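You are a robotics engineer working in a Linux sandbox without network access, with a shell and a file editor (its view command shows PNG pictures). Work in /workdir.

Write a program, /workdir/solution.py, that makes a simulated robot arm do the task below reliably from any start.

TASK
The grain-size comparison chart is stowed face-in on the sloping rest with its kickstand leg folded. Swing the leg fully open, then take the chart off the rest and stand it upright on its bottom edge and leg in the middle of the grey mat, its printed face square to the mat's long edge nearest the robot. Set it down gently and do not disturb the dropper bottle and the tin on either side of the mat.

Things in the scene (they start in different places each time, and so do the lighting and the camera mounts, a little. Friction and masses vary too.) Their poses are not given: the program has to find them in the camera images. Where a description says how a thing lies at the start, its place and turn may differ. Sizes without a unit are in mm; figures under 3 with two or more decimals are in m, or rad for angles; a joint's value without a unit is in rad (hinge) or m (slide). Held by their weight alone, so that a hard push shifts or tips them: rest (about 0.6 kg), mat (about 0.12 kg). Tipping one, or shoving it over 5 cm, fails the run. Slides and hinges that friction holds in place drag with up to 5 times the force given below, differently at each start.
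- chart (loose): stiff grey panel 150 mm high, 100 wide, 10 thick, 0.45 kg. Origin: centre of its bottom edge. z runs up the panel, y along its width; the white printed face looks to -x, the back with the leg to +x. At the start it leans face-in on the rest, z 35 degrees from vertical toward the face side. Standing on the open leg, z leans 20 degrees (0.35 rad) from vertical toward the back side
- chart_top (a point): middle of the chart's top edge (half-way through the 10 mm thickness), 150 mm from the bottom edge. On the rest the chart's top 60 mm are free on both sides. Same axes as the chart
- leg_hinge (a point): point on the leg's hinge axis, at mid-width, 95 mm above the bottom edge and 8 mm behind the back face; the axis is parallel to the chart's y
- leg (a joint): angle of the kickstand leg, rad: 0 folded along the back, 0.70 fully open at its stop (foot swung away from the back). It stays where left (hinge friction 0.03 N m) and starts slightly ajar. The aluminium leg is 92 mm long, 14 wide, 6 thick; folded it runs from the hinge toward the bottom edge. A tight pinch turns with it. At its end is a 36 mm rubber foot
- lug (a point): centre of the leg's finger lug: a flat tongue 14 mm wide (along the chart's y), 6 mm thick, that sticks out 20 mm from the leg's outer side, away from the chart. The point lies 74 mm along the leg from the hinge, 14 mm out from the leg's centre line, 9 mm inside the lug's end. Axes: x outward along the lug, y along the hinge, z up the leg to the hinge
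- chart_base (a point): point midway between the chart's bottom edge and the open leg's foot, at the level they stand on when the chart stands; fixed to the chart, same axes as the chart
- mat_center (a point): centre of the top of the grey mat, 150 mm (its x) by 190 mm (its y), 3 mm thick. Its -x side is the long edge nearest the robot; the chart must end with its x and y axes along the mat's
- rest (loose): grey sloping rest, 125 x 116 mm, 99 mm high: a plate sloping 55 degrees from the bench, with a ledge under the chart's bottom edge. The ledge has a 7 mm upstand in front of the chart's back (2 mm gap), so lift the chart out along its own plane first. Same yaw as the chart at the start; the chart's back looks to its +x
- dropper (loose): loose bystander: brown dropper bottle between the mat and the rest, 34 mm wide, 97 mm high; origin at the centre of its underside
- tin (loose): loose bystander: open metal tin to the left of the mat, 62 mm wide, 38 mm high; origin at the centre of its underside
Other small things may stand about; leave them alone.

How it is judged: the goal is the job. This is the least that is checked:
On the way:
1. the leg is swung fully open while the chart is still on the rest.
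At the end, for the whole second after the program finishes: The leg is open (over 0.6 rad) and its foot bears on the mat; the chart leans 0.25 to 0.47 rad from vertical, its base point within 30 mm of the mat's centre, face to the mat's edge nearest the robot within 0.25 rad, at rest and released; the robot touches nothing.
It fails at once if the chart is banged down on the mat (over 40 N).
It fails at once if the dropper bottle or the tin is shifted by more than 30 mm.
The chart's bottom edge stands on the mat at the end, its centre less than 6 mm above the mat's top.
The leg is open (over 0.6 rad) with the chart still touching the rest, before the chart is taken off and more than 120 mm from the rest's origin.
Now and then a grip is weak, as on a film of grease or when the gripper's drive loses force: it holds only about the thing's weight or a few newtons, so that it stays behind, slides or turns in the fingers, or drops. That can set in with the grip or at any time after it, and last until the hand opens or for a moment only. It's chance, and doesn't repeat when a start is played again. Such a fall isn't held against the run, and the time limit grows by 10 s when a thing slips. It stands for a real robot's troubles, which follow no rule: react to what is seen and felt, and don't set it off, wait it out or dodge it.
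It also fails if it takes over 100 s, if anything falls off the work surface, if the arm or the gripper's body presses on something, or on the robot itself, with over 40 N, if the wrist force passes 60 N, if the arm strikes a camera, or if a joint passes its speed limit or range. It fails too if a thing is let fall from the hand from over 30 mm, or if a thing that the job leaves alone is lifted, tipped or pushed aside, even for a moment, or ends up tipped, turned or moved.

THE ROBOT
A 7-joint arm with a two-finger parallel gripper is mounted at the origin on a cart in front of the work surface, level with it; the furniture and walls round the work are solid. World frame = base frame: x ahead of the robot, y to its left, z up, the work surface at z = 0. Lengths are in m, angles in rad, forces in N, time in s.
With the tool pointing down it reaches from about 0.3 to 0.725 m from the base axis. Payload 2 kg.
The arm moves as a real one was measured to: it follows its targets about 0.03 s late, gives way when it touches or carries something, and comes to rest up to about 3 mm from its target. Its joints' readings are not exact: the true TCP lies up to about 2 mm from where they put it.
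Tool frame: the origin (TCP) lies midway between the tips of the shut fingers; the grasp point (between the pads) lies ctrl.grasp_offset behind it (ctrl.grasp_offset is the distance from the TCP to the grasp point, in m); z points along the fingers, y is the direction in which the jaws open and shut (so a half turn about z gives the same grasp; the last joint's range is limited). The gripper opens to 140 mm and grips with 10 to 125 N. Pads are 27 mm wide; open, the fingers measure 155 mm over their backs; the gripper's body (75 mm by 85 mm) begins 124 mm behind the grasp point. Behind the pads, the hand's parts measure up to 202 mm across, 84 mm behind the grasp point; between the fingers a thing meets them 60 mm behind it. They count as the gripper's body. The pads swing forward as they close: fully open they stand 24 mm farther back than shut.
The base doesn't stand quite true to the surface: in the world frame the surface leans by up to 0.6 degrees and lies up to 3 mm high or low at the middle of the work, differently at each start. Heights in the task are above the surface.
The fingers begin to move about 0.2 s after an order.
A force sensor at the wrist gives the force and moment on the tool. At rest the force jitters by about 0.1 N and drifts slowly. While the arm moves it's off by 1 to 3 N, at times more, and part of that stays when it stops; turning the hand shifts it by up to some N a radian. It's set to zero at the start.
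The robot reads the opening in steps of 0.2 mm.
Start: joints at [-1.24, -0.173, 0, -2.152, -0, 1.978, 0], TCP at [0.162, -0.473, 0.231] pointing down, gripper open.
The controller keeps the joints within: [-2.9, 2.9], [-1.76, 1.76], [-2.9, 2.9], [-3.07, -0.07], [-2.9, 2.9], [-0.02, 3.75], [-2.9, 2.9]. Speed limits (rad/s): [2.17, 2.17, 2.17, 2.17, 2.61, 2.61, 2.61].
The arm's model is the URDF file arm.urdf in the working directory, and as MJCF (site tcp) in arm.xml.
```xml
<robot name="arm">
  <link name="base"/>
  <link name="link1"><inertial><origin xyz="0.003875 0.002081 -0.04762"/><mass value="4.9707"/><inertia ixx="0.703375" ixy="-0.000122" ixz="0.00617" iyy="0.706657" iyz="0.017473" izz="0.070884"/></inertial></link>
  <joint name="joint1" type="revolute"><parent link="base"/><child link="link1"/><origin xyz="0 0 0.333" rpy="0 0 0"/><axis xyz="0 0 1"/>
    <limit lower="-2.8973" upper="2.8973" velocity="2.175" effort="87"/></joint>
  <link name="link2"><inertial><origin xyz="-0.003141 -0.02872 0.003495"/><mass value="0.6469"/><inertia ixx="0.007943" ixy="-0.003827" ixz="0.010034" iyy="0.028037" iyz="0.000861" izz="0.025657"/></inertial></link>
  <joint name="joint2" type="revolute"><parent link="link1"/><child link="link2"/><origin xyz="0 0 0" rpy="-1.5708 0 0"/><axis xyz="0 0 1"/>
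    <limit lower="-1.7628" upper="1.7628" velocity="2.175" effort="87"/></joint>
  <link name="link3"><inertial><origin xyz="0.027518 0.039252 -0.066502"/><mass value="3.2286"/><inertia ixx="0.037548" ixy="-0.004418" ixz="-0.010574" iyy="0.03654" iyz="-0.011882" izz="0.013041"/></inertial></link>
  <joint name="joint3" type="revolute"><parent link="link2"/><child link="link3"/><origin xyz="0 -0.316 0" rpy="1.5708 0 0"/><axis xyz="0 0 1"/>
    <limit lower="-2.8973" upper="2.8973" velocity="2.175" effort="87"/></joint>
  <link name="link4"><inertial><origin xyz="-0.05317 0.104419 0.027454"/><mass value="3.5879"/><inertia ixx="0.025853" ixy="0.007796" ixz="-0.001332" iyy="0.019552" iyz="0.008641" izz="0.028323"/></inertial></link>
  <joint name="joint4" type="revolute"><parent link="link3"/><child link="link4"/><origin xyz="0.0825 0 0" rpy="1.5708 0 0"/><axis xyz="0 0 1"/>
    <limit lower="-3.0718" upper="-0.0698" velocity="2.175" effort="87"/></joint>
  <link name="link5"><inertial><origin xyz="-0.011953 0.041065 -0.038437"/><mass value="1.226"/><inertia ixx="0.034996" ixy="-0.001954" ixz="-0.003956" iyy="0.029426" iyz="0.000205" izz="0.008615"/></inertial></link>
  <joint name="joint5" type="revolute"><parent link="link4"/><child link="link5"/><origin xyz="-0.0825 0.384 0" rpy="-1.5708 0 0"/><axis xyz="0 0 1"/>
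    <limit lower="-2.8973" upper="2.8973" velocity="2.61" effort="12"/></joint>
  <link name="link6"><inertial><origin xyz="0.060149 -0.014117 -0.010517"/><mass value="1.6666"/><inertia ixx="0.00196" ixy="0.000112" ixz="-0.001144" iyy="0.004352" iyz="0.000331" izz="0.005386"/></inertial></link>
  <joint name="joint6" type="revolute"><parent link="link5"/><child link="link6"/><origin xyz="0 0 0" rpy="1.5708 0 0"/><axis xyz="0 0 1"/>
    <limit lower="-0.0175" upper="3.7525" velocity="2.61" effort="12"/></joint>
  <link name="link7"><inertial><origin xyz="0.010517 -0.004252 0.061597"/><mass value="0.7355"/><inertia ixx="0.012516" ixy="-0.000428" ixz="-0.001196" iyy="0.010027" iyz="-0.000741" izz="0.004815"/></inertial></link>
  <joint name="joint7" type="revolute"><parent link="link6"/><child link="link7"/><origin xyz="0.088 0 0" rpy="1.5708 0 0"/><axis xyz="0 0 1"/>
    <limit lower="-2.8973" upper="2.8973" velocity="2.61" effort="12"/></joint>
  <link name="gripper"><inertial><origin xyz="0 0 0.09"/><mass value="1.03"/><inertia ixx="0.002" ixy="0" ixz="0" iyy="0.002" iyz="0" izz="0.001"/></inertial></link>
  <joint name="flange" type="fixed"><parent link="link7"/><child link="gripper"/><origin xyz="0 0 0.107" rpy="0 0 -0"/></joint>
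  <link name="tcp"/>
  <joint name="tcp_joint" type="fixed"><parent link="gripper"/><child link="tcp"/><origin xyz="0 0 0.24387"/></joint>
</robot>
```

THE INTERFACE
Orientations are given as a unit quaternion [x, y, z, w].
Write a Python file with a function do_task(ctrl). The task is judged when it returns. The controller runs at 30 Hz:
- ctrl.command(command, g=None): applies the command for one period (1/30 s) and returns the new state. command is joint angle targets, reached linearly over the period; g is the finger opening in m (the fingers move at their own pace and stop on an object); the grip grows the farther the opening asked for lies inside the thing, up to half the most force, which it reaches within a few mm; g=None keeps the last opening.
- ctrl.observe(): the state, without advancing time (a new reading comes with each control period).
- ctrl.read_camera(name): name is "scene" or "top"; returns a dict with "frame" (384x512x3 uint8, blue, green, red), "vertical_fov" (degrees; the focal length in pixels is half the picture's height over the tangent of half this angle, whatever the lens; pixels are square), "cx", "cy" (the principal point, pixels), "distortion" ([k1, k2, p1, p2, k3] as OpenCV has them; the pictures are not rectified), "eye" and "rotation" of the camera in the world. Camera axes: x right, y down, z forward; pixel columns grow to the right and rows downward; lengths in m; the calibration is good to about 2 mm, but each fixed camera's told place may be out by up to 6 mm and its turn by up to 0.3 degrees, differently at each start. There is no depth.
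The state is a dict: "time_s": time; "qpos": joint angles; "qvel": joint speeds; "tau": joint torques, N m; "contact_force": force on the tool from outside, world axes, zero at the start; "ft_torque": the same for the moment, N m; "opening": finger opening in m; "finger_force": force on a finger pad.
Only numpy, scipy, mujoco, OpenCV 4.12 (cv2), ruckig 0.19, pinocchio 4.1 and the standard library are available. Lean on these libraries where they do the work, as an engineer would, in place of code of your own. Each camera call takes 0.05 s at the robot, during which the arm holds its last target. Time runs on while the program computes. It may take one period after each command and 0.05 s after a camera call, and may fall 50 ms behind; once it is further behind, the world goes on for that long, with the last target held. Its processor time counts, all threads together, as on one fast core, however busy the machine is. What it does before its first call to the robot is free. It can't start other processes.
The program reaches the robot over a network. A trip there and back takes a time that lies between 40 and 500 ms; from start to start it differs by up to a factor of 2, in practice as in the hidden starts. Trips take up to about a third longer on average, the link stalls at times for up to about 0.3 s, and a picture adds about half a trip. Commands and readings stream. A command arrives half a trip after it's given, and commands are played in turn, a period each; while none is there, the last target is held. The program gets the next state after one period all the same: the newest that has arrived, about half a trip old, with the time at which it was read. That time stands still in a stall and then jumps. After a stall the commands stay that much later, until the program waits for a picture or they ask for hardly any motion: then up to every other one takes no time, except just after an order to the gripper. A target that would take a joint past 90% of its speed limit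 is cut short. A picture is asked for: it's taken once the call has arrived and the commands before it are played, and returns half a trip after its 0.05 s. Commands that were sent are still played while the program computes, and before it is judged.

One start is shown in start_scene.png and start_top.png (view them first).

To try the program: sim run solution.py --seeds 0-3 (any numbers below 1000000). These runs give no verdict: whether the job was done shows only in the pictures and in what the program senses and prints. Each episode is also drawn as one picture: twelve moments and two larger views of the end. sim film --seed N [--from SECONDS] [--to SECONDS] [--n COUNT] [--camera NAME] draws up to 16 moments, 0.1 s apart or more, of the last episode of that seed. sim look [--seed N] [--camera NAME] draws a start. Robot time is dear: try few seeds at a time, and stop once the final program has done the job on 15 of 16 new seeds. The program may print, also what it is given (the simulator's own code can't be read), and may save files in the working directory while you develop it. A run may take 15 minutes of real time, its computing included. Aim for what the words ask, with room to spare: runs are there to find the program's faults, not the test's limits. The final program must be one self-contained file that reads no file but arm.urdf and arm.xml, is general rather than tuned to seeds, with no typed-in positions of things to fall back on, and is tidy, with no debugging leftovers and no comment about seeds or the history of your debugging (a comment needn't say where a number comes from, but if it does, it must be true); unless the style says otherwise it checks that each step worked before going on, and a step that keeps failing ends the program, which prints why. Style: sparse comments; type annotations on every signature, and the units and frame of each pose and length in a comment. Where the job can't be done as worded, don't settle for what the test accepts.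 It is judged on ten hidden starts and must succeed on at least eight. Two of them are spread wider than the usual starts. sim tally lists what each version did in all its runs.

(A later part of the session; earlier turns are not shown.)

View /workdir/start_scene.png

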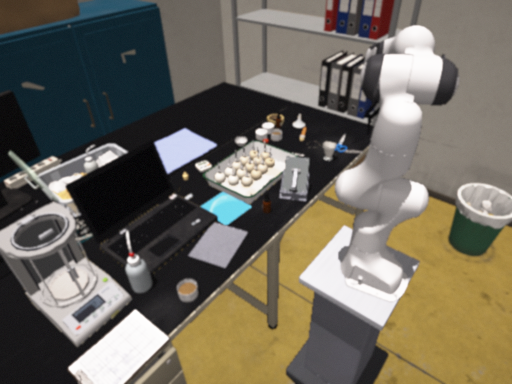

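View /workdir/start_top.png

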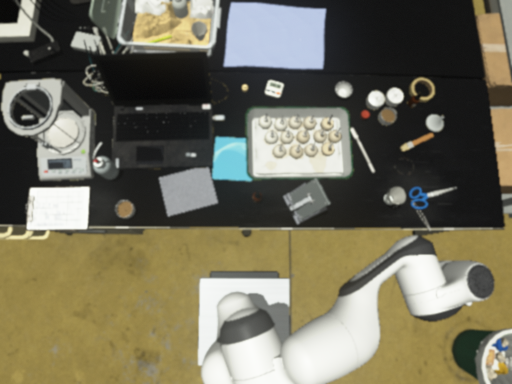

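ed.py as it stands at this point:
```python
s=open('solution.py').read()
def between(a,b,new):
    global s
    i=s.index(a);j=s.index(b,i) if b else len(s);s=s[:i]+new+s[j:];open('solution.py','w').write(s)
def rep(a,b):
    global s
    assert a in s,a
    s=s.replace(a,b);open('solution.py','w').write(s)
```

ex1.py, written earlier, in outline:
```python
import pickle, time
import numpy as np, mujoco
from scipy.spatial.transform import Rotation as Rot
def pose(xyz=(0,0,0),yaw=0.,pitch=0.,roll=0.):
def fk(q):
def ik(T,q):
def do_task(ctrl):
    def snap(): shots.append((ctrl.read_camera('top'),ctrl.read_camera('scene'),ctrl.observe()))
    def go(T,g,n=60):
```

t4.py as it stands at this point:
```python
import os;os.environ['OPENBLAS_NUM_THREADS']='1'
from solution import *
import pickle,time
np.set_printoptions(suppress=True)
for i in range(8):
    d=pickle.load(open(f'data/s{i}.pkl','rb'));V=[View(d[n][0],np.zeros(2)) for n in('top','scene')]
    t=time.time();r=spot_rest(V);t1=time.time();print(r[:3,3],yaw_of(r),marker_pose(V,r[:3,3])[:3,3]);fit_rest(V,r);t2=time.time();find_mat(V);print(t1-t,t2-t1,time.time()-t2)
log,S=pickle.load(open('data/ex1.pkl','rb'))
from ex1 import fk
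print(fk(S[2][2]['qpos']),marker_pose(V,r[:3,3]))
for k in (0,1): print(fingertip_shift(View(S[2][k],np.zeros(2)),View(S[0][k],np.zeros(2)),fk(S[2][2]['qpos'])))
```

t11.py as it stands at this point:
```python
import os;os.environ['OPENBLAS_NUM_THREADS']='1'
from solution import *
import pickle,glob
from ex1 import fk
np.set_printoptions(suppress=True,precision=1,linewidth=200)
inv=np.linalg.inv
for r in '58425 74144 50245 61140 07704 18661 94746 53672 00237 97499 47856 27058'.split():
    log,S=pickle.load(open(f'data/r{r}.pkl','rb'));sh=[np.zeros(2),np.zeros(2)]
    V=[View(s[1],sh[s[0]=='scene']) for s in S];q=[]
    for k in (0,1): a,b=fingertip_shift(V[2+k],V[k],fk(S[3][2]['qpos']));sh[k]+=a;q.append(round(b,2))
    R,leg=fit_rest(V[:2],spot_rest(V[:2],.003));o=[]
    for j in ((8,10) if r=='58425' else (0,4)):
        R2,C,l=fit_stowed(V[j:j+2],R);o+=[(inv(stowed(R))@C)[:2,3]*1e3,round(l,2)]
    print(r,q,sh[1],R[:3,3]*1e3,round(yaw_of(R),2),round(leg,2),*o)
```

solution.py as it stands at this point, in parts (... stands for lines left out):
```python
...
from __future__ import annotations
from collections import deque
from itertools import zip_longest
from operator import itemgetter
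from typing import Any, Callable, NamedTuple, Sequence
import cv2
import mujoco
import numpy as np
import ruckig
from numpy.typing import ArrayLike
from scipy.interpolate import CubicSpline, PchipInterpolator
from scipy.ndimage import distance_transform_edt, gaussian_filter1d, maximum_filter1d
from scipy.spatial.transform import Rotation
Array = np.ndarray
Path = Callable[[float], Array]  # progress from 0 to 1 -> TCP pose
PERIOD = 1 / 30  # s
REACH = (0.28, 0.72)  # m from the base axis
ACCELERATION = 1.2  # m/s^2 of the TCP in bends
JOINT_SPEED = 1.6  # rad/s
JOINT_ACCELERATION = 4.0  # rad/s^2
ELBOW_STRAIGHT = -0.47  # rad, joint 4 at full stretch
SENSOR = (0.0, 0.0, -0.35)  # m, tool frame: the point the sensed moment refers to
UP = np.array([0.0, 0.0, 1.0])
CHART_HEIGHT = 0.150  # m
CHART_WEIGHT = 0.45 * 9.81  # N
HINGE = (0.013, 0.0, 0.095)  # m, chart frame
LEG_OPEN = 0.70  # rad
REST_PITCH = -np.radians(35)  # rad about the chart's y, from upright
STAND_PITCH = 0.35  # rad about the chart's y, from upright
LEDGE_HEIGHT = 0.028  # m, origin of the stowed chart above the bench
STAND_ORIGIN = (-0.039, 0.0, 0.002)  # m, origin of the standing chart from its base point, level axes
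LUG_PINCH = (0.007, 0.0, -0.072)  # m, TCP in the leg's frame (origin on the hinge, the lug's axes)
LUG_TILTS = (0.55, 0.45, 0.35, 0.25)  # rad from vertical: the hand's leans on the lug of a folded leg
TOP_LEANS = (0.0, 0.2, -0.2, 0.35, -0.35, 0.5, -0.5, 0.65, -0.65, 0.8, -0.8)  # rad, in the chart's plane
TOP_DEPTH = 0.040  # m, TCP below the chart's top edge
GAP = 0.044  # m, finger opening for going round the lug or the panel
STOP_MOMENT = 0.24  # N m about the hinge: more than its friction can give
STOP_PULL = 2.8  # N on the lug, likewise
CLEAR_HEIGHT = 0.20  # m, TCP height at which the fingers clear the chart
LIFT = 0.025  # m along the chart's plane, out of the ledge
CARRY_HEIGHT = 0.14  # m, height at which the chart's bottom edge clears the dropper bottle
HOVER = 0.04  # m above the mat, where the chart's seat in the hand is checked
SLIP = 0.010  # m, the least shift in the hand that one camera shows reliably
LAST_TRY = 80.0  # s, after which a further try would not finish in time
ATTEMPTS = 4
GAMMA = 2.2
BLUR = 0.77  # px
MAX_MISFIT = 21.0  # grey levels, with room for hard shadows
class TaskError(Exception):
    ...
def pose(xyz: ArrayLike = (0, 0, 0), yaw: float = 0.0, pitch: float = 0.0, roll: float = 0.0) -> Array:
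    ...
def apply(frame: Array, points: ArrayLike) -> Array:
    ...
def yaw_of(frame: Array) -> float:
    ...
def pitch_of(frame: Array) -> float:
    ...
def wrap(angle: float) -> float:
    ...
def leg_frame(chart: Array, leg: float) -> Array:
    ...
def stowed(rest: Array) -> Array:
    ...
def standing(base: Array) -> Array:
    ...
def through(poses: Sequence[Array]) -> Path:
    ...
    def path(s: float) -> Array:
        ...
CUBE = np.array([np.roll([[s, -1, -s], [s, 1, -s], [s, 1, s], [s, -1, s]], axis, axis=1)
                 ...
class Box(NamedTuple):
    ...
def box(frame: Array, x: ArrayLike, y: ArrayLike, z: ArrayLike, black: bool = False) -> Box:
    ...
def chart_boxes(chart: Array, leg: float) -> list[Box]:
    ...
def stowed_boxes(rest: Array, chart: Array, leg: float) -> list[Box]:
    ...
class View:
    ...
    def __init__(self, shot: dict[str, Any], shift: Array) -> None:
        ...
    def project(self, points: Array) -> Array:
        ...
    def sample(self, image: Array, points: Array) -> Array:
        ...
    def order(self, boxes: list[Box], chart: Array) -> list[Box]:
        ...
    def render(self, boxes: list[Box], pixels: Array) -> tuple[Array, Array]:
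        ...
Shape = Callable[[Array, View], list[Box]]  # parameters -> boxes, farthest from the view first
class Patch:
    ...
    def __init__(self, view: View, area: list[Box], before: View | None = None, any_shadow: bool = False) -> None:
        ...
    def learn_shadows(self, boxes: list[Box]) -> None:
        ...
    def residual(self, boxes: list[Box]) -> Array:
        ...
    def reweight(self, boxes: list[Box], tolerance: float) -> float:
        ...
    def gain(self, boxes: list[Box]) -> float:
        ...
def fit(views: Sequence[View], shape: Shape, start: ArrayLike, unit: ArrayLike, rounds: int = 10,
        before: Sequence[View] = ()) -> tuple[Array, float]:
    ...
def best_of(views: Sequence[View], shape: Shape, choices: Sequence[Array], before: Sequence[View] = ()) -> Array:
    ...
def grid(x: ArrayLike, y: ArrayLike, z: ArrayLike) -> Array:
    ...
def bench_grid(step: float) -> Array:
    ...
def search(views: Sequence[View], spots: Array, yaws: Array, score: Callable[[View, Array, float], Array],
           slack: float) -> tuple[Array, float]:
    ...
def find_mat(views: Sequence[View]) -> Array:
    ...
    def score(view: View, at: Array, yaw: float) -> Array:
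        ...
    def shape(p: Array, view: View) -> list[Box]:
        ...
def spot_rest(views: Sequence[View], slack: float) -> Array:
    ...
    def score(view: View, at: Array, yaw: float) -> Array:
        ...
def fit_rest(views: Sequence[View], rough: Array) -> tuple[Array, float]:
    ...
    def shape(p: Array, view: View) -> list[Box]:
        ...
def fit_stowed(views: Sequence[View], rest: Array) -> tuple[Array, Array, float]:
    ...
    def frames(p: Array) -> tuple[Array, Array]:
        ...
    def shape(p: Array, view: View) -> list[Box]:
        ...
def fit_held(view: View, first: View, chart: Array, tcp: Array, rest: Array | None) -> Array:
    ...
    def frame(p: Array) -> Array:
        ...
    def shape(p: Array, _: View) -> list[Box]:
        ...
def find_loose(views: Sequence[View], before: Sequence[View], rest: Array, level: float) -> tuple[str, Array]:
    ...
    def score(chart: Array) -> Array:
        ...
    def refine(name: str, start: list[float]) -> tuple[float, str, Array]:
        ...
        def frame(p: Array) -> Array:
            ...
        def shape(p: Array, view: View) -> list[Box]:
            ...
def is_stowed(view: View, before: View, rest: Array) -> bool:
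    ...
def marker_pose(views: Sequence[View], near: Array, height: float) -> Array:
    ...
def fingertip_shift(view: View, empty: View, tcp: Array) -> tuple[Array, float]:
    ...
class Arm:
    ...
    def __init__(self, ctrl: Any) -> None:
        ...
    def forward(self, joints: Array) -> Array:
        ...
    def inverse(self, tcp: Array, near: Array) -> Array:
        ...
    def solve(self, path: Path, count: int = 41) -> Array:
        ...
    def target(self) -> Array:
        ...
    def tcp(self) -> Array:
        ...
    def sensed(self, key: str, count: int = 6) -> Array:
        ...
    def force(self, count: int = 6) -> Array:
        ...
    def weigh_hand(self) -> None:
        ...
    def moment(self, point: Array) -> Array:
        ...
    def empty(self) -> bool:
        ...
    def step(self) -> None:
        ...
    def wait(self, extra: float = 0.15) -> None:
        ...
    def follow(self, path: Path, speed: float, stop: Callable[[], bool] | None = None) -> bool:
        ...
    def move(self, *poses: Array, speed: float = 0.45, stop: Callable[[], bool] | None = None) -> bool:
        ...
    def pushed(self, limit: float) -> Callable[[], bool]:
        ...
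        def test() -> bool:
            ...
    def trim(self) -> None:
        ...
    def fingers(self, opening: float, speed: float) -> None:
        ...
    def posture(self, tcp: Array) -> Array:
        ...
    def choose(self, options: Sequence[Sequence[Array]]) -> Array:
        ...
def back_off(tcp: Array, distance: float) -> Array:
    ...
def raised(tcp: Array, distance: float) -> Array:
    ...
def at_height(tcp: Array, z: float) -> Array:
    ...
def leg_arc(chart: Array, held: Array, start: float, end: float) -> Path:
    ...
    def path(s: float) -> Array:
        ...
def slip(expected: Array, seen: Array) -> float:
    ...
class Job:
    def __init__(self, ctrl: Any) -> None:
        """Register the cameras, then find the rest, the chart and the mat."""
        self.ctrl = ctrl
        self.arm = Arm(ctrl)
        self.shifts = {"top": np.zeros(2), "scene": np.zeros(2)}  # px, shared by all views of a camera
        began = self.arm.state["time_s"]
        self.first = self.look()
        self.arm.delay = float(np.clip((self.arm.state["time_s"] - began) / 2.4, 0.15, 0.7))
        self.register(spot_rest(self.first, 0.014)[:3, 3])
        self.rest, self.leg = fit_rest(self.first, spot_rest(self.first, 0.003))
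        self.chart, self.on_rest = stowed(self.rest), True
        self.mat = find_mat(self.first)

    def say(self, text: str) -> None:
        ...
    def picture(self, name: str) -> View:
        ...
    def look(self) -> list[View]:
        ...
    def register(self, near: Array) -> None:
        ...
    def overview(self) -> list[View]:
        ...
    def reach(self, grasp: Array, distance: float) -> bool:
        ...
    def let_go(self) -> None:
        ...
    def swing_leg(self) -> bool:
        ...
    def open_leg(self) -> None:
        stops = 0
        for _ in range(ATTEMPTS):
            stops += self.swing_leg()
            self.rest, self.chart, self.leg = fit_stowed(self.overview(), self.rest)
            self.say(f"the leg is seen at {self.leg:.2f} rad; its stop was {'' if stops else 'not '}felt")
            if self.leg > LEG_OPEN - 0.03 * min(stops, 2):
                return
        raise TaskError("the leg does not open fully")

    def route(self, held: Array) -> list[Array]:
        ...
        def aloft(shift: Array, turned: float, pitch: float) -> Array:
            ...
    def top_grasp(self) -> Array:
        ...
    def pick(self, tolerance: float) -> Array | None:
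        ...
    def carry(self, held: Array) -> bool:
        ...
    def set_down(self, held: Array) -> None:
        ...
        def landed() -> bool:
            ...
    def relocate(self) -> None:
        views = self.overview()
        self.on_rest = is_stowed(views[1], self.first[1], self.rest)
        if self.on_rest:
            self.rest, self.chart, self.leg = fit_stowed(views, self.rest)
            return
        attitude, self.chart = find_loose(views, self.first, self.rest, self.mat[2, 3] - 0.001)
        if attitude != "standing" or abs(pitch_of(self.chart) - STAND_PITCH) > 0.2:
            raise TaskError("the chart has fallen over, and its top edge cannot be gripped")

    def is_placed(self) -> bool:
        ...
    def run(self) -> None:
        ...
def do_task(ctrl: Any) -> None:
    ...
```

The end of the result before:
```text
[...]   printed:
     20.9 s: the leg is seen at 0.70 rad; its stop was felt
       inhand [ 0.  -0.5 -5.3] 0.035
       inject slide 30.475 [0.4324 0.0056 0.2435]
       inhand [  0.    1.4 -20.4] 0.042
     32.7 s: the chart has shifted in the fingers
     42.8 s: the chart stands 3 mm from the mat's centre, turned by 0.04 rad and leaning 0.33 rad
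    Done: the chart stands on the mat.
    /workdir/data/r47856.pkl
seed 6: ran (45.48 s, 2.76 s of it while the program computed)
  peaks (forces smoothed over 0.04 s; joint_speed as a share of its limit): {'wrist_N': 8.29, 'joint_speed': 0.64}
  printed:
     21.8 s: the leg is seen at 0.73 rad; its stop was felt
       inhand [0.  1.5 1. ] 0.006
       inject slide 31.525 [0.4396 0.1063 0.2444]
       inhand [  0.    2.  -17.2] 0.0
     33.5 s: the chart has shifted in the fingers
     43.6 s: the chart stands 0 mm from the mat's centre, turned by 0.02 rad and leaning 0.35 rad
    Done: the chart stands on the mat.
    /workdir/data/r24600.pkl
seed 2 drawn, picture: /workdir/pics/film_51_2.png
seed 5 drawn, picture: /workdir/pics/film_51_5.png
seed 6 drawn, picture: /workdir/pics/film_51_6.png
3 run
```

```bash
cd /workdir; sed -n '/^# -* vision/,/^# -* arm/p' solution.py; awk 'length>118' solution.py; grep -n 'lambda\|seed\|print(' solution.py
```

```text
# ---------------------------------------------------------------- vision

class View:
    """A picture with its camera model; `shift` (px) corrects the told camera pose."""

    def __init__(self, shot: dict[str, Any], shift: Array) -> None:
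        self.frame = shot["frame"]
        self.light = cv2.LUT(self.frame, (np.linspace(0, 1, 256) ** GAMMA).astype(np.float32))
        self.grey = cv2.cvtColor(self.frame, cv2.COLOR_BGR2GRAY).astype(np.float32)
        self.focal = len(self.frame) / 2 / np.tan(np.radians(shot["vertical_fov"]) / 2)
        self.centre = np.array([shot["cx"], shot["cy"]])
        self.distortion = np.asarray(shot["distortion"], float)
        self.eye = np.asarray(shot["eye"], float)
        self.axes = Rotation.from_quat(shot["rotation"]).as_matrix()
        self.shift = shift

    def project(self, points: Array) -> Array:
        # cv2.projectPoints also builds Jacobians, which is too slow for the searches.
        local = (points - self.eye) @ self.axes
        x, y = local[..., 0] / local[..., 2], local[..., 1] / local[..., 2]
        k1, k2, p1, p2, k3 = self.distortion
        r2 = x * x + y * y
        gain = 1 + r2 * (k1 + r2 * (k2 + r2 * k3)) + 2 * (p1 * y + p2 * x)
        return np.stack([x * gain + p2 * r2, y * gain + p1 * r2], -1) * self.focal + (self.centre + self.shift)

    def sample(self, image: Array, points: Array) -> Array:
        pixels = np.rint(self.project(points)).astype(int)
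        return image[pixels[..., 1].clip(0, image.shape[0] - 1), pixels[..., 0].clip(0, image.shape[1] - 1)]

    def order(self, boxes: list[Box], chart: Array) -> list[Box]:
        """Reverse boxes that are sorted for a view of the chart's back if this camera sees its face."""
        return boxes if (self.eye - chart[:3, 3]) @ chart[:3, 0] > 0 else boxes[::-1]

    def render(self, boxes: list[Box], pixels: Array) -> tuple[Array, Array]:
        """Each face's share of each pixel, and the background's share. Later boxes hide earlier ones."""
        faces = np.concatenate([b.faces for b in boxes])
        normals = np.cross(faces[:, 1] - faces[:, 0], faces[:, 2] - faces[:, 1])
        seen = ((self.eye - faces[:, 0]) * normals).sum(1) > 0
        corners = self.project(faces[seen])
        edges = np.roll(corners, -1, 1) - corners
        inward = edges[..., ::-1] * (1, -1) / (np.linalg.norm(edges, axis=2, keepdims=True) + 1e-9)
        lines = np.dstack([inward, -(inward * corners).sum(-1)]).astype(np.float32) * np.float32(0.85 / BLUR)
        side = np.tanh(lines[..., :2] @ pixels.T + lines[..., 2:])
        shares = np.zeros((len(faces), len(pixels)), np.float32)
        shares[seen] = np.maximum(side[:, 0] + side[:, 2], 0) * np.maximum(side[:, 1] + side[:, 3], 0) / 4
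        behind = np.ones(len(pixels), np.float32)
        for part in shares.reshape(len(boxes), 6, -1)[::-1]:
            total = part.sum(0)
            part *= behind / np.maximum(total, 1)
            behind *= 1 - np.minimum(total, 1)
        return shares, behind


Shape = Callable[[Array, View], list[Box]]  # parameters -> boxes, farthest from the view first


class Patch:
    """The pixels on and just round the boxes `area`, to compare with renderings."""

    def __init__(self, view: View, area: list[Box], before: View | None = None, any_shadow: bool = False) -> None:
        corners = view.project(np.concatenate([part.faces for part in area]))
        low = np.maximum(corners.min((0, 1)).astype(int) - 6, 0)
        high = corners.max((0, 1)).astype(int) + 7
        window = np.s_[low[1]:high[1], low[0]:high[0]]
        crop = view.light[window]
        mask = np.zeros(crop.shape[:2], np.uint8)
        for face in np.rint((corners - low) * 16).astype(np.int32):
            cv2.fillConvexPoly(mask, face, 1, shift=4)
        near = distance_transform_edt(mask == 0) <= 2.3
        self.view = view
        self.pixels = (np.argwhere(near)[:, ::-1] + low).astype(np.float32)
        self.seen = crop[near]
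        self.level = float(np.median(crop[mask > 0]))
        # The nearest clear pixel gives the background's colour or, with an earlier picture, its shading.
        clear = tuple(distance_transform_edt(near, return_distances=False, return_indices=True))
        if before is None:
            busy = cv2.morphologyEx(view.grey[window][clear], cv2.MORPH_GRADIENT, np.ones((5, 5), np.uint8))
            self.background, self.doubt = crop[clear][near], 0.5 * busy[clear][near]
        else:
            old = before.light[window]
            shading = np.clip((crop.sum(2) + 0.1) / (old.sum(2) + 0.1), 0.25, 1.1)
            self.background, self.doubt = (old * (shading if any_shadow else shading[clear])[..., None])[near], 0.0
        # Grey levels per unit of light.
        self.scale = 255 / GAMMA * np.maximum(self.seen.mean(1), 0.08) ** (1 / GAMMA - 1)
        self.weight = self.scale
        self.near, self.brightness = near, crop.mean(2)
        self.shaded_face, self.shading = 0, np.float32(1)

    def learn_shadows(self, boxes: list[Box]) -> None:
        """Let the largest face vary in brightness as its inner pixels broadly do."""
        shares = self.view.render(boxes, self.pixels)[0]
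        face = int(shares.sum(1).argmax())
        inner = np.zeros_like(self.near)
        inner[self.near] = shares[face] > 0.97
        if inner.any():
            nearest = tuple(distance_transform_edt(~inner, return_distances=False, return_indices=True))
            broad = cv2.morphologyEx(self.brightness[nearest], cv2.MORPH_OPEN, np.ones((7, 7), np.uint8))
            self.shaded_face = face
            self.shading = np.clip(broad[self.near] / (np.median(broad[inner]) + np.float32(1e-4)), 0.3, 3)

    def residual(self, boxes: list[Box]) -> Array:
        """Weighted misfit per pixel and channel, with each face given its best flat colour."""
        shares, behind = self.view.render(boxes, self.pixels)
        shares[self.shaded_face] *= self.shading
        visible = shares.sum(1) > 0.05
        shares, black = shares[visible], np.repeat([b.black for b in boxes], 6)[visible, None]
        mean = shares @ self.seen / shares.sum(1, keepdims=True)
        basis = shares * self.weight
        target = (self.seen - behind[:, None] * self.background) * self.weight[:, None]
        ridge = 3000.0
        colours = np.linalg.solve(basis @ basis.T + ridge * np.eye(len(basis)), basis @ target + ridge * mean)
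        dim = 0.3 * self.level
        return target - basis.T @ np.where(black, colours.clip(0, dim / 2), colours.clip(dim, 1.2)).astype(np.float32)

    def reweight(self, boxes: list[Box], tolerance: float) -> float:
        """Discount pixels off by over `tolerance` grey levels; returns a robust mean misfit."""
        error = np.abs(self.residual(boxes)).mean(1) * self.scale / self.weight
        behind = self.view.render(boxes, self.pixels)[1]
        self.weight = self.scale / np.sqrt(1 + (error ** 2 + behind * self.doubt ** 2) / tolerance ** 2)
        return float(np.minimum(error, 30).mean())

    def gain(self, boxes: list[Box]) -> float:
        """How much better the boxes explain the pixels than the background alone."""
        bare = np.abs(self.seen - self.background).mean(1) * self.weight
        return float(np.sum(np.log((10 + bare) / (10 + np.abs(self.residual(boxes)).mean(1)))))


def fit(views: Sequence[View], shape: Shape, start: ArrayLike, unit: ArrayLike, rounds: int = 10,
        before: Sequence[View] = ()) -> tuple[Array, float]:
    """Fit a shape's parameters to the pictures; a change of `unit` moves the shape by about 1 mm."""
    params, unit = np.array(start, float), np.asarray(unit)
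    misfit = np.inf
    for tolerance in np.geomspace(30, 8, rounds).tolist():
        hessian, gradient, misfit = 20.0 * np.eye(len(params)), np.zeros(len(params)), 0.0
        for view, old in zip_longest(views, before):
            boxes = shape(params, view)
            patch = Patch(view, boxes, old)
            patch.learn_shadows(boxes)
            misfit += patch.reweight(boxes, tolerance) / len(views)
            error = patch.residual(boxes).ravel()
            slopes = np.array([patch.residual(shape(params + 0.2 * step, view)).ravel() - error
                               for step in np.diag(unit)]) / 0.2
            hessian += slopes @ slopes.T
            gradient += slopes @ error
        params -= unit * np.clip(1.5 * np.linalg.solve(hessian, gradient), -5, 5)
    return params, misfit


def best_of(views: Sequence[View], shape: Shape, choices: Sequence[Array], before: Sequence[View] = ()) -> Array:
    """Of several parameter sets, the one that explains the pictures best."""
    patches = [Patch(view, [part for p in choices for part in shape(p, view)], old, any_shadow=True)
               for view, old in zip_longest(views, before)]
    costs = [sum(np.minimum(np.abs(patch.residual(shape(p, patch.view))), 60).sum() for patch in patches)
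             for p in choices]
    return choices[int(np.argmin(costs))]


def grid(x: ArrayLike, y: ArrayLike, z: ArrayLike) -> Array:
    return np.stack(np.meshgrid(x, y, z), -1).reshape(-1, 3).astype(float)


def bench_grid(step: float) -> Array:
    """Points on the bench within the arm's reach."""
    points = grid(np.arange(0.2, REACH[1], step), np.arange(-REACH[1], REACH[1], step), 0.0)
    radius = np.linalg.norm(points, axis=1)
    return points[(radius > REACH[0]) & (radius < REACH[1])]


def search(views: Sequence[View], spots: Array, yaws: Array, score: Callable[[View, Array, float], Array],
           slack: float) -> tuple[Array, float]:
    """Best level frame at one of the spots, and its score; the second view may be off by `slack` (m)."""
    scores = np.array([score(views[0], spots[:, None], yaw) for yaw in yaws])
    shortlist = scores >= np.sort(scores, axis=None)[-2000:][0]
    offsets = grid(np.linspace(-slack, slack, 5), np.linspace(-slack, slack, 5), 0.0)
    second = np.full_like(scores, -np.inf)
    for row, chosen, yaw in zip(second, shortlist, yaws):
        if chosen.any():
            near = (spots[chosen, None] + offsets).reshape(-1, 1, 3)
            row[chosen] = score(views[1], near, yaw).reshape(-1, len(offsets)).max(1)
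    i, j = np.unravel_index(np.argmax(scores + second), scores.shape)
    return pose(spots[j], yaws[i]), float(scores[i, j] + second[i, j]) / 2


def find_mat(views: Sequence[View]) -> Array:
    """Pose of the centre of the mat's top, its x away from the robot."""
    inside = grid([-0.062, 0, 0.062], [-0.082, -0.03, 0.03, 0.082], 0.0)  # m, mat frame
    outside = np.r_[grid([-0.087, 0.087], [-0.07, 0, 0.07], 0.0), grid([-0.05, 0, 0.05], [-0.107, 0.107], 0.0)]

    def score(view: View, at: Array, yaw: float) -> Array:
        turn = pose(yaw=yaw)
        inner, outer = (view.sample(view.grey, at + apply(turn, points)) for points in (inside, outside))
        bench = np.median(outer, axis=1, keepdims=True)
        return (np.clip(inner - bench, -55, 55).mean(1) - np.clip(outer - bench - 8, 0, 55).mean(1)) / 55

    def shape(p: Array, view: View) -> list[Box]:
        return [box(pose(p[:3], p[3]), (-75, 75), (-95, 95), (-0.1, 0))]

    hsv = cv2.cvtColor(views[0].frame, cv2.COLOR_BGR2HSV)
    greyish = cv2.erode(cv2.inRange(hsv, (0, 0, 50), (180, 85, 255)), np.ones((15, 15), np.uint8))
    spots = bench_grid(0.008)
    spots = spots[views[0].sample(greyish, spots) > 0]
    if not len(spots):
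        raise TaskError("nothing like the mat is in view")
    rough, quality = search(views, spots, np.radians(np.arange(-90, 90, 6)), score, 0.004)
    if quality < 0.4:
        raise TaskError(f"the mat was not found (match {quality:.2f})")
    p, _ = fit(views, shape, [*rough[:3, 3], yaw_of(rough)], [0.001, 0.001, 0.001, 0.01])
    return pose(p[:3], p[3])


def spot_rest(views: Sequence[View], slack: float) -> Array:
    """Rough frame of the rest, from the bright leg on the chart's plain back."""
    # Points in m in the chart frame. Only neighbours are compared, as shadows may cross the chart.
    stripe = apply(leg_frame(np.eye(4), 0.1), grid(0.003, 0.0, np.linspace(-0.07, -0.008, 6)))
    inner, outer = (np.r_[grid(x, [-y, y], [0.112, 0.135]), grid(x, [-0.028, 0.028], z)]
                    for x, y, z in ((0.005, 0.038, 0.137), (-0.003, 0.066, 0.168)))
    beside = np.array([0, 0.021, 0])
    middle = grid(0.005, [-0.015, 0, 0.015], [0.118, 0.13])
    points = np.r_[stripe, stripe + beside, stripe - beside, middle, inner, outer]

    def score(view: View, at: Array, yaw: float) -> Array:
        grey = view.sample(view.grey, at + apply(stowed(pose(yaw=yaw)), points))
        leg, left, right, back, rim, around = np.split(grey, 6, axis=1)
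        ridge = np.clip(leg - np.maximum(left, right), -30, 30)
        outline = np.minimum(np.abs(rim - around), 30)
        uneven = np.minimum(np.abs(left - right), 30) + np.minimum(np.abs(rim - back), 30)
        dark = np.clip(60 - np.minimum(np.minimum(left, right), rim), 0, 30)
        return (ridge + outline - 0.4 * uneven - dark).mean(1) / 60

    hsv = cv2.cvtColor(views[0].frame, cv2.COLOR_BGR2HSV)
    greyish = cv2.erode(cv2.inRange(hsv, (0, 0, 45), (180, 85, 200)), np.ones((7, 7), np.uint8))
    greyish = cv2.dilate(greyish, np.ones((23, 23), np.uint8))
    spots = bench_grid(0.006)
    spots = spots[views[0].sample(greyish, spots + UP * LEDGE_HEIGHT) > 0]
    if not len(spots):
        raise TaskError("nothing like the chart is in view")
    rough, quality = search(views, spots, np.radians(np.arange(-180, 180, 8)), score, slack)
    if quality < 0.45:
        raise TaskError(f"the chart was not found on its rest (match {quality:.2f})")
    return rough


def fit_rest(views: Sequence[View], rough: Array) -> tuple[Array, float]:
    """Frame of the rest with the chart stowed in its middle, and the leg's angle."""
    def shape(p: Array, view: View) -> list[Box]:
        # p[5] is the sideways disagreement left between the cameras.
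        rest = pose(p[:3] + views[1].axes[:, 0] * (p[5] if view is views[1] else -p[5]), p[3])
        return view.order(stowed_boxes(rest, stowed(rest), p[4]), stowed(rest))

    unit = [0.001, 0.001, 0.001, 0.012, 0.012, 0.001]
    starts = [rough @ pose((0, 0.04 * turn, 0), turn) for turn in (-0.12, 0.12)]
    p, misfit = min((fit(views, shape, [*start[:3, 3], yaw_of(start), 0.1, 0.0], unit, rounds=14)
                     for start in starts), key=itemgetter(1))
    if misfit > MAX_MISFIT or abs(p[2]) > 0.02:
        raise TaskError("what looked like the chart on its rest does not have its shape")
    return pose(p[:3], p[3]), max(float(p[4]), 0.0)


def fit_stowed(views: Sequence[View], rest: Array) -> tuple[Array, Array, float]:
    """Rest frame, chart pose and leg angle, when any of them may have been nudged."""
    def frames(p: Array) -> tuple[Array, Array]:
        moved = rest @ pose((p[0], p[1], 0), p[2])
        return moved, stowed(moved) @ pose((0, p[3], 0))

    def shape(p: Array, view: View) -> list[Box]:
        moved, chart = frames(p)
        return view.order(stowed_boxes(moved, chart, p[4]), chart)

    start = best_of(views, shape, [np.array([0, 0, 0, 0, leg]) for leg in np.linspace(LEG_OPEN, 0, 11)])
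    p, misfit = fit(views, shape, start, [0.001, 0.001, 0.012, 0.001, 0.012])
    if misfit > MAX_MISFIT:
        raise TaskError("the chart no longer lies properly on its rest")
    return *frames(p), max(float(p[4]), 0.0)


def fit_held(view: View, first: View, chart: Array, tcp: Array, rest: Array | None) -> Array:
    """Pose of the held chart, which may have slid or turned in its plane from the pose `chart`."""
    pivot = pose(UP * (CHART_HEIGHT - TOP_DEPTH / 2))

    def frame(p: Array) -> Array:
        return chart @ pivot @ pose((0, p[0], p[1]), roll=p[2]) @ np.linalg.inv(pivot)

    side = np.sign((view.eye - tcp[:3, 3]) @ tcp[:3, 1])
    finger = box(tcp, (-13.5, 13.5), sorted((5 * side, 12 * side)), (-45, 0), black=True)

    def shape(p: Array, _: View) -> list[Box]:
        parts = chart_boxes(frame(p), LEG_OPEN) if rest is None else stowed_boxes(rest, frame(p), LEG_OPEN)
        return view.order(parts, chart) + [finger]

    before = [first] if rest is None else []
    starts = [np.zeros(3)] + [best_of([view], shape, list(grid(0, slides, np.linspace(-0.3, 0.3, 7))), before)
                              for slides in ([0, -0.006], [-0.012, -0.018], [-0.024, -0.03])]
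    fits = [fit([view], shape, start, [0.001, 0.001, 0.012], 8, before)[0] for start in starts]
    return frame(best_of([view], shape, fits, before))


def find_loose(views: Sequence[View], before: Sequence[View], rest: Array, level: float) -> tuple[str, Array]:
    """Attitude and pose of the chart on the bench (at height `level`), from what changed since `before`."""
    attitudes = {"standing": (standing(np.eye(4)), LEG_OPEN),
                 "face down": (pose((0.075, 0, 0.005), pitch=-np.pi / 2), LEG_OPEN),
                 "face up": (pose((-0.072, 0, 0.042), pitch=np.pi / 2 + 0.25), 0.0)}
    inside = grid(0.0, [-0.04, 0, 0.04], [0.012, 0.055, 0.1, 0.138])  # m, chart frame
    outside = np.r_[grid(0.0, [-0.068, 0.068], [0.02, 0.075, 0.13]), grid(0.0, [-0.03, 0.03], [-0.022, 0.175])]
    changed = {}
    for view, old in zip(views, before):
        change = np.minimum(cv2.absdiff(view.frame, old.frame).max(2) / np.float32(25), 1) * (view.grey > 40)
        outline = view.project(np.concatenate([part.faces for part in stowed_boxes(rest, stowed(rest), 0.1)]))
        cv2.fillConvexPoly(change, cv2.convexHull(outline.reshape(-1, 2).astype(np.int32)), 0.2)
        changed[view] = cv2.blur(cv2.morphologyEx(change, cv2.MORPH_CLOSE, np.ones((5, 5), np.uint8)), (3, 3))
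    spots = bench_grid(0.007) + UP * level
    for view in views:
        spots = spots[view.sample(cv2.blur(changed[view], (31, 31)), spots + UP * 0.04) > 0.25]
    if not len(spots):
        raise TaskError("the chart is nowhere to be seen within reach")

    def score(chart: Array) -> Array:
        return sum(view.sample(change, spots[:, None] + apply(chart, inside)).mean(1)
                   - 0.5 * view.sample(change, spots[:, None] + apply(chart, outside)).mean(1)
                   for view, change in changed.items())

    guesses = []
    for name, (attitude, _) in attitudes.items():
        for sector in np.radians(np.arange(-180, 180, 10)).reshape(6, -1):
            scores = np.array([score(pose(yaw=yaw) @ attitude) for yaw in sector])
            i, j = np.unravel_index(scores.argmax(), scores.shape)
            guesses.append((scores[i, j], name, [*spots[j, :2], sector[i]]))

    def refine(name: str, start: list[float]) -> tuple[float, str, Array]:
        attitude, leg = attitudes[name]

        def frame(p: Array) -> Array:
            return pose((p[0], p[1], level), p[2]) @ attitude @ pose(pitch=p[3])

        def shape(p: Array, view: View) -> list[Box]:
            return view.order(chart_boxes(frame(p), leg), frame(p))

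        best = fit(views, shape, [*start, 0.0], [0.001, 0.001, 0.015, 0.008], before=before)[0]
        gain = sum(Patch(view, shape(best, view), before=old).gain(shape(best, view))
                   for view, old in zip(views, before))
        return gain, name, frame(best)

    return max((refine(name, start) for _, name, start in sorted(guesses)[-5:]), key=itemgetter(0))[1:]


def is_stowed(view: View, before: View, rest: Array) -> bool:
    """Whether the chart's top still stands above the rest, as it did in `before`."""
    top = apply(stowed(rest), grid(0.005, np.linspace(-0.035, 0.035, 8), np.linspace(0.11, 0.135, 4)))
    ratio = view.sample(view.grey, top) / before.sample(before.grey, top)
    return bool(np.mean((ratio > 0.55) & (ratio < 1.2)) > 0.85)


def marker_pose(views: Sequence[View], near: Array, height: float) -> Array:
    """A TCP pose above the work where both cameras see the dark fingertips against something bright."""
    spots = grid(np.arange(0.35, 0.62, 0.01), np.arange(-0.3, 0.3, 0.01), height)
    darkest = np.min([view.sample(cv2.blur(cv2.erode(view.grey, np.ones((9, 9), np.uint8)), (15, 15)), spots)
                      for view in views], axis=0)
    best = np.argmax(darkest - 300 * np.linalg.norm(spots - near, axis=1))
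    return pose(spots[best], np.pi / 2, -0.7) @ pose(yaw=-np.pi / 2, roll=np.pi)


def fingertip_shift(view: View, empty: View, tcp: Array) -> tuple[Array, float]:
    """Offset (px) of the shut fingertips from where the camera model puts them, and the match's quality."""
    half, margin, zoom = 7, 6, 8  # px, px, subpixels per px
    u, v = np.rint(view.project(tcp[:3, 3])).astype(int)
    steps = np.arange(-half, half + 1)
    pixels = grid(u + steps, v + steps, 0.0)[:, :2].astype(np.float32)
    template = view.render([box(tcp, (-13.5, 13.5), (-7.5, 7.5), (-90, 0))], pixels)[1].reshape(len(steps), -1)
    window = np.s_[v - half - margin:v + half + margin + 1, u - half - margin:u + half + margin + 1]
    ratio = view.light[window].sum(2) / (empty.light[window].sum(2) + 0.01)
    # The fingers are far darker than their shadow, which the cap mostly removes.
    ratio, template = (cv2.resize(np.minimum(a, 0.6), None, fx=zoom, fy=zoom, interpolation=cv2.INTER_CUBIC)
                       for a in (ratio, template))
    _, quality, _, corner = cv2.minMaxLoc(cv2.matchTemplate(ratio, template, cv2.TM_CCOEFF_NORMED))
    return np.array(corner) / zoom - margin, quality


# ---------------------------------------------------------------- arm
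753:        print(f"{self.arm.state['time_s']:5.1f} s: {text}")
970:        print("Done: the chart stands on the mat.")
972:        print(f"Giving up: {error}.")
```

```bash
cd /workdir; python3 - <<'E'
from ed import *
between('def is_stowed','def marker_pose','''def is_stowed(views: Sequence[View], before: Sequence[View], rest: Array) -> bool:
    """Whether the chart's top still stands above the rest, as it did in `before`."""
    top = apply(stowed(rest), grid(0.005, np.linspace(-0.035, 0.035, 8), np.linspace(0.11, 0.135, 4)))
    ratios = np.array([view.sample(view.grey, top) / old.sample(old.grey, top) for view, old in zip(views, before)])
    return bool((np.abs(ratios - 1) < 0.2).mean(1).min() > 0.7)


''')
rep('is_stowed(views[1], self.first[1], self.rest)','is_stowed(views, self.stowed_views, self.rest)')
rep('''            self.rest, self.chart, self.leg = fit_stowed(self.overview(), self.rest)
''','''            self.stowed_views = self.overview()
            self.rest, self.chart, self.leg = fit_stowed(self.stowed_views, self.rest)
''')
rep('self.first = self.look()','self.first = self.stowed_views = self.look()')
rep('''    def shape(p: Array, view: View) -> list[Box]:
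        return [box(pose(p[:3]''','''    def shape(p: Array, _: View) -> list[Box]:
        # p: world x, y, z (m) and yaw (rad).
        return [box(pose(p[:3]''')
rep('# p[5] is the sideways disagreement left between the cameras.',"# p: world x, y, z (m), yaw and leg angle (rad), and the cameras' remaining sideways disagreement (m).")
rep('''        moved = rest @''','''        # p: the rest's shift (m) and turn (rad) in its own frame, the chart's shift along y (m), leg angle (rad).
        moved = rest @''')
rep('''        return chart @ pivot''','''        # p: shift along the chart's y and z (m), and turn between the pads (rad).
        return chart @ pivot''')
rep('''            return pose((p[0], p[1], level)''','''            # p: world x and y (m), yaw and extra lean (rad).
            return pose((p[0], p[1], level)''')
rep('''    attitudes = {''','''    # Chart pose in a level frame under its middle, and leg angle.
    attitudes = {''')
rep('''    spots = grid(np.arange(0.35, 0.62, 0.01), np.arange(-0.3, 0.3, 0.01), height)''','''    spots = grid(np.arange(0.35, 0.62, 0.01), np.arange(-0.3, 0.3, 0.01), height)  # m, world''')
E
python3 - <<'E'
import os;os.environ['OPENBLAS_NUM_THREADS']='1'
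from solution import *
import pickle
from ex1 import fk
for r in '16775 58425 18661 74144'.split():
    log,S=pickle.load(open(f'data/r{r}.pkl','rb'));V=[View(s[1],np.zeros(2)) for s in S];R=spot_rest(V[:2],.014)
    P=[V[i:i+2] for i,s in enumerate(S) if s[0]=='top' and s[2]['time_s']>15];print([is_stowed(p,P[0],R) for p in P])
E
sim run solution.py --seeds 1000-1007
```

```text
[True, True, False]
[True, True, False]
[True, False]
[True, False]
seed 1000: ran (49.72 s, 2.44 s of it while the program computed)
  peaks (forces smoothed over 0.04 s; joint_speed as a share of its limit): {'wrist_N': 8.78, 'joint_speed': 0.66}
  printed:
     23.5 s: the leg is seen at 0.69 rad; its stop was felt
     47.7 s: the chart stands 1 mm from the mat's centre, turned by 0.04 rad and leaning 0.34 rad
    Done: the chart stands on the mat.
seed 1001: ran (47.4 s, 3.35 s of it while the program computed)
  peaks (forces smoothed over 0.04 s; joint_speed as a share of its limit): {'wrist_N': 10.93, 'joint_speed': 0.63}
  printed:
     22.9 s: the leg is seen at 0.74 rad; its stop was felt
     45.5 s: the chart stands 1 mm from the mat's centre, turned by 0.04 rad and leaning 0.35 rad
    Done: the chart stands on the mat.
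seed 1002: ran (47.55 s, 2.64 s of it while the program computed)
  peaks (forces smoothed over 0.04 s; joint_speed as a share of its limit): {'wrist_N': 11.15, 'joint_speed': 0.83}
  printed:
     21.9 s: the leg is seen at 0.73 rad; its stop was felt
     45.5 s: the chart stands 2 mm from the mat's centre, turned by 0.02 rad and leaning 0.34 rad
    Done: the chart stands on the mat.
seed 1003: ran (48.22 s, 2.55 s of it while the program computed)
  peaks (forces smoothed over 0.04 s; joint_speed as a share of its limit): {'wrist_N': 17.41, 'joint_speed': 0.87}
  printed:
     20.9 s: the leg is seen at 0.73 rad; its stop was felt
     32.9 s: the chart has shifted in the fingers
     46.2 s: the chart stands 13 mm from the mat's centre, turned by 0.01 rad and leaning 0.35 rad
    Done: the chart stands on the mat.
seed 1004: ran (45.98 s, 2.57 s of it while the program computed)
  peaks (forces smoothed over 0.04 s; joint_speed as a share of its limit): {'wrist_N': 9.13, 'joint_speed': 0.64}
  printed:
     21.6 s: the leg is seen at 0.73 rad; its stop was felt
     44.1 s: the chart stands 4 mm from the mat's centre, turned by 0.03 rad and leaning 0.34 rad
    Done: the chart stands on the mat.
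seed 1005: ran (48.94 s, 2.69 s of it while the program computed)
  peaks (forces smoothed over 0.04 s; joint_speed as a share of its limit): {'wrist_N': 12.27, 'joint_speed': 0.76}
  printed:
     23.1 s: the leg is seen at 0.74 rad; its stop was felt
     47.1 s: the chart stands 2 mm from the mat's centre, turned by 0.03 rad and leaning 0.33 rad
    Done: the chart stands on the mat.
seed 1006: ran (47.75 s, 2.79 s of it while the program computed)
  peaks (forces smoothed over 0.04 s; joint_speed as a share of its limit): {'wrist_N': 7.46, 'joint_speed': 0.7}
  printed:
     22.7 s: the leg is seen at 0.75 rad; its stop was felt
     45.9 s: the chart stands 5 mm from the mat's centre, turned by 0.03 rad and leaning 0.33 rad
    Done: the chart stands on the mat.
seed 1007: ran (47.21 s, 2.71 s of it while the program computed)
  peaks (forces smoothed over 0.04 s; joint_speed as a share of its limit): {'wrist_N': 9.56, 'joint_speed': 0.64}
  printed:
     22.4 s: the leg is seen at 0.73 rad; its stop was felt
     45.4 s: the chart stands 1 mm from the mat's centre, turned by 0.05 rad and leaning 0.33 rad
    Done: the chart stands on the mat.
seed 1000 drawn, picture: /workdir/pics/film_59_1000.png
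seed 1001 drawn, picture: /workdir/pics/film_59_1001.png
seed 1002 drawn, picture: /workdir/pics/film_59_1002.png
seed 1003 drawn, picture: /workdir/pics/film_59_1003.png
seed 1004 drawn, picture: /workdir/pics/film_59_1004.png
seed 1005 drawn, picture: /workdir/pics/film_59_1005.png
seed 1006 drawn, picture: /workdir/pics/film_59_1006.png
seed 1007 drawn, picture: /workdir/pics/film_59_1007.png
8 run
```

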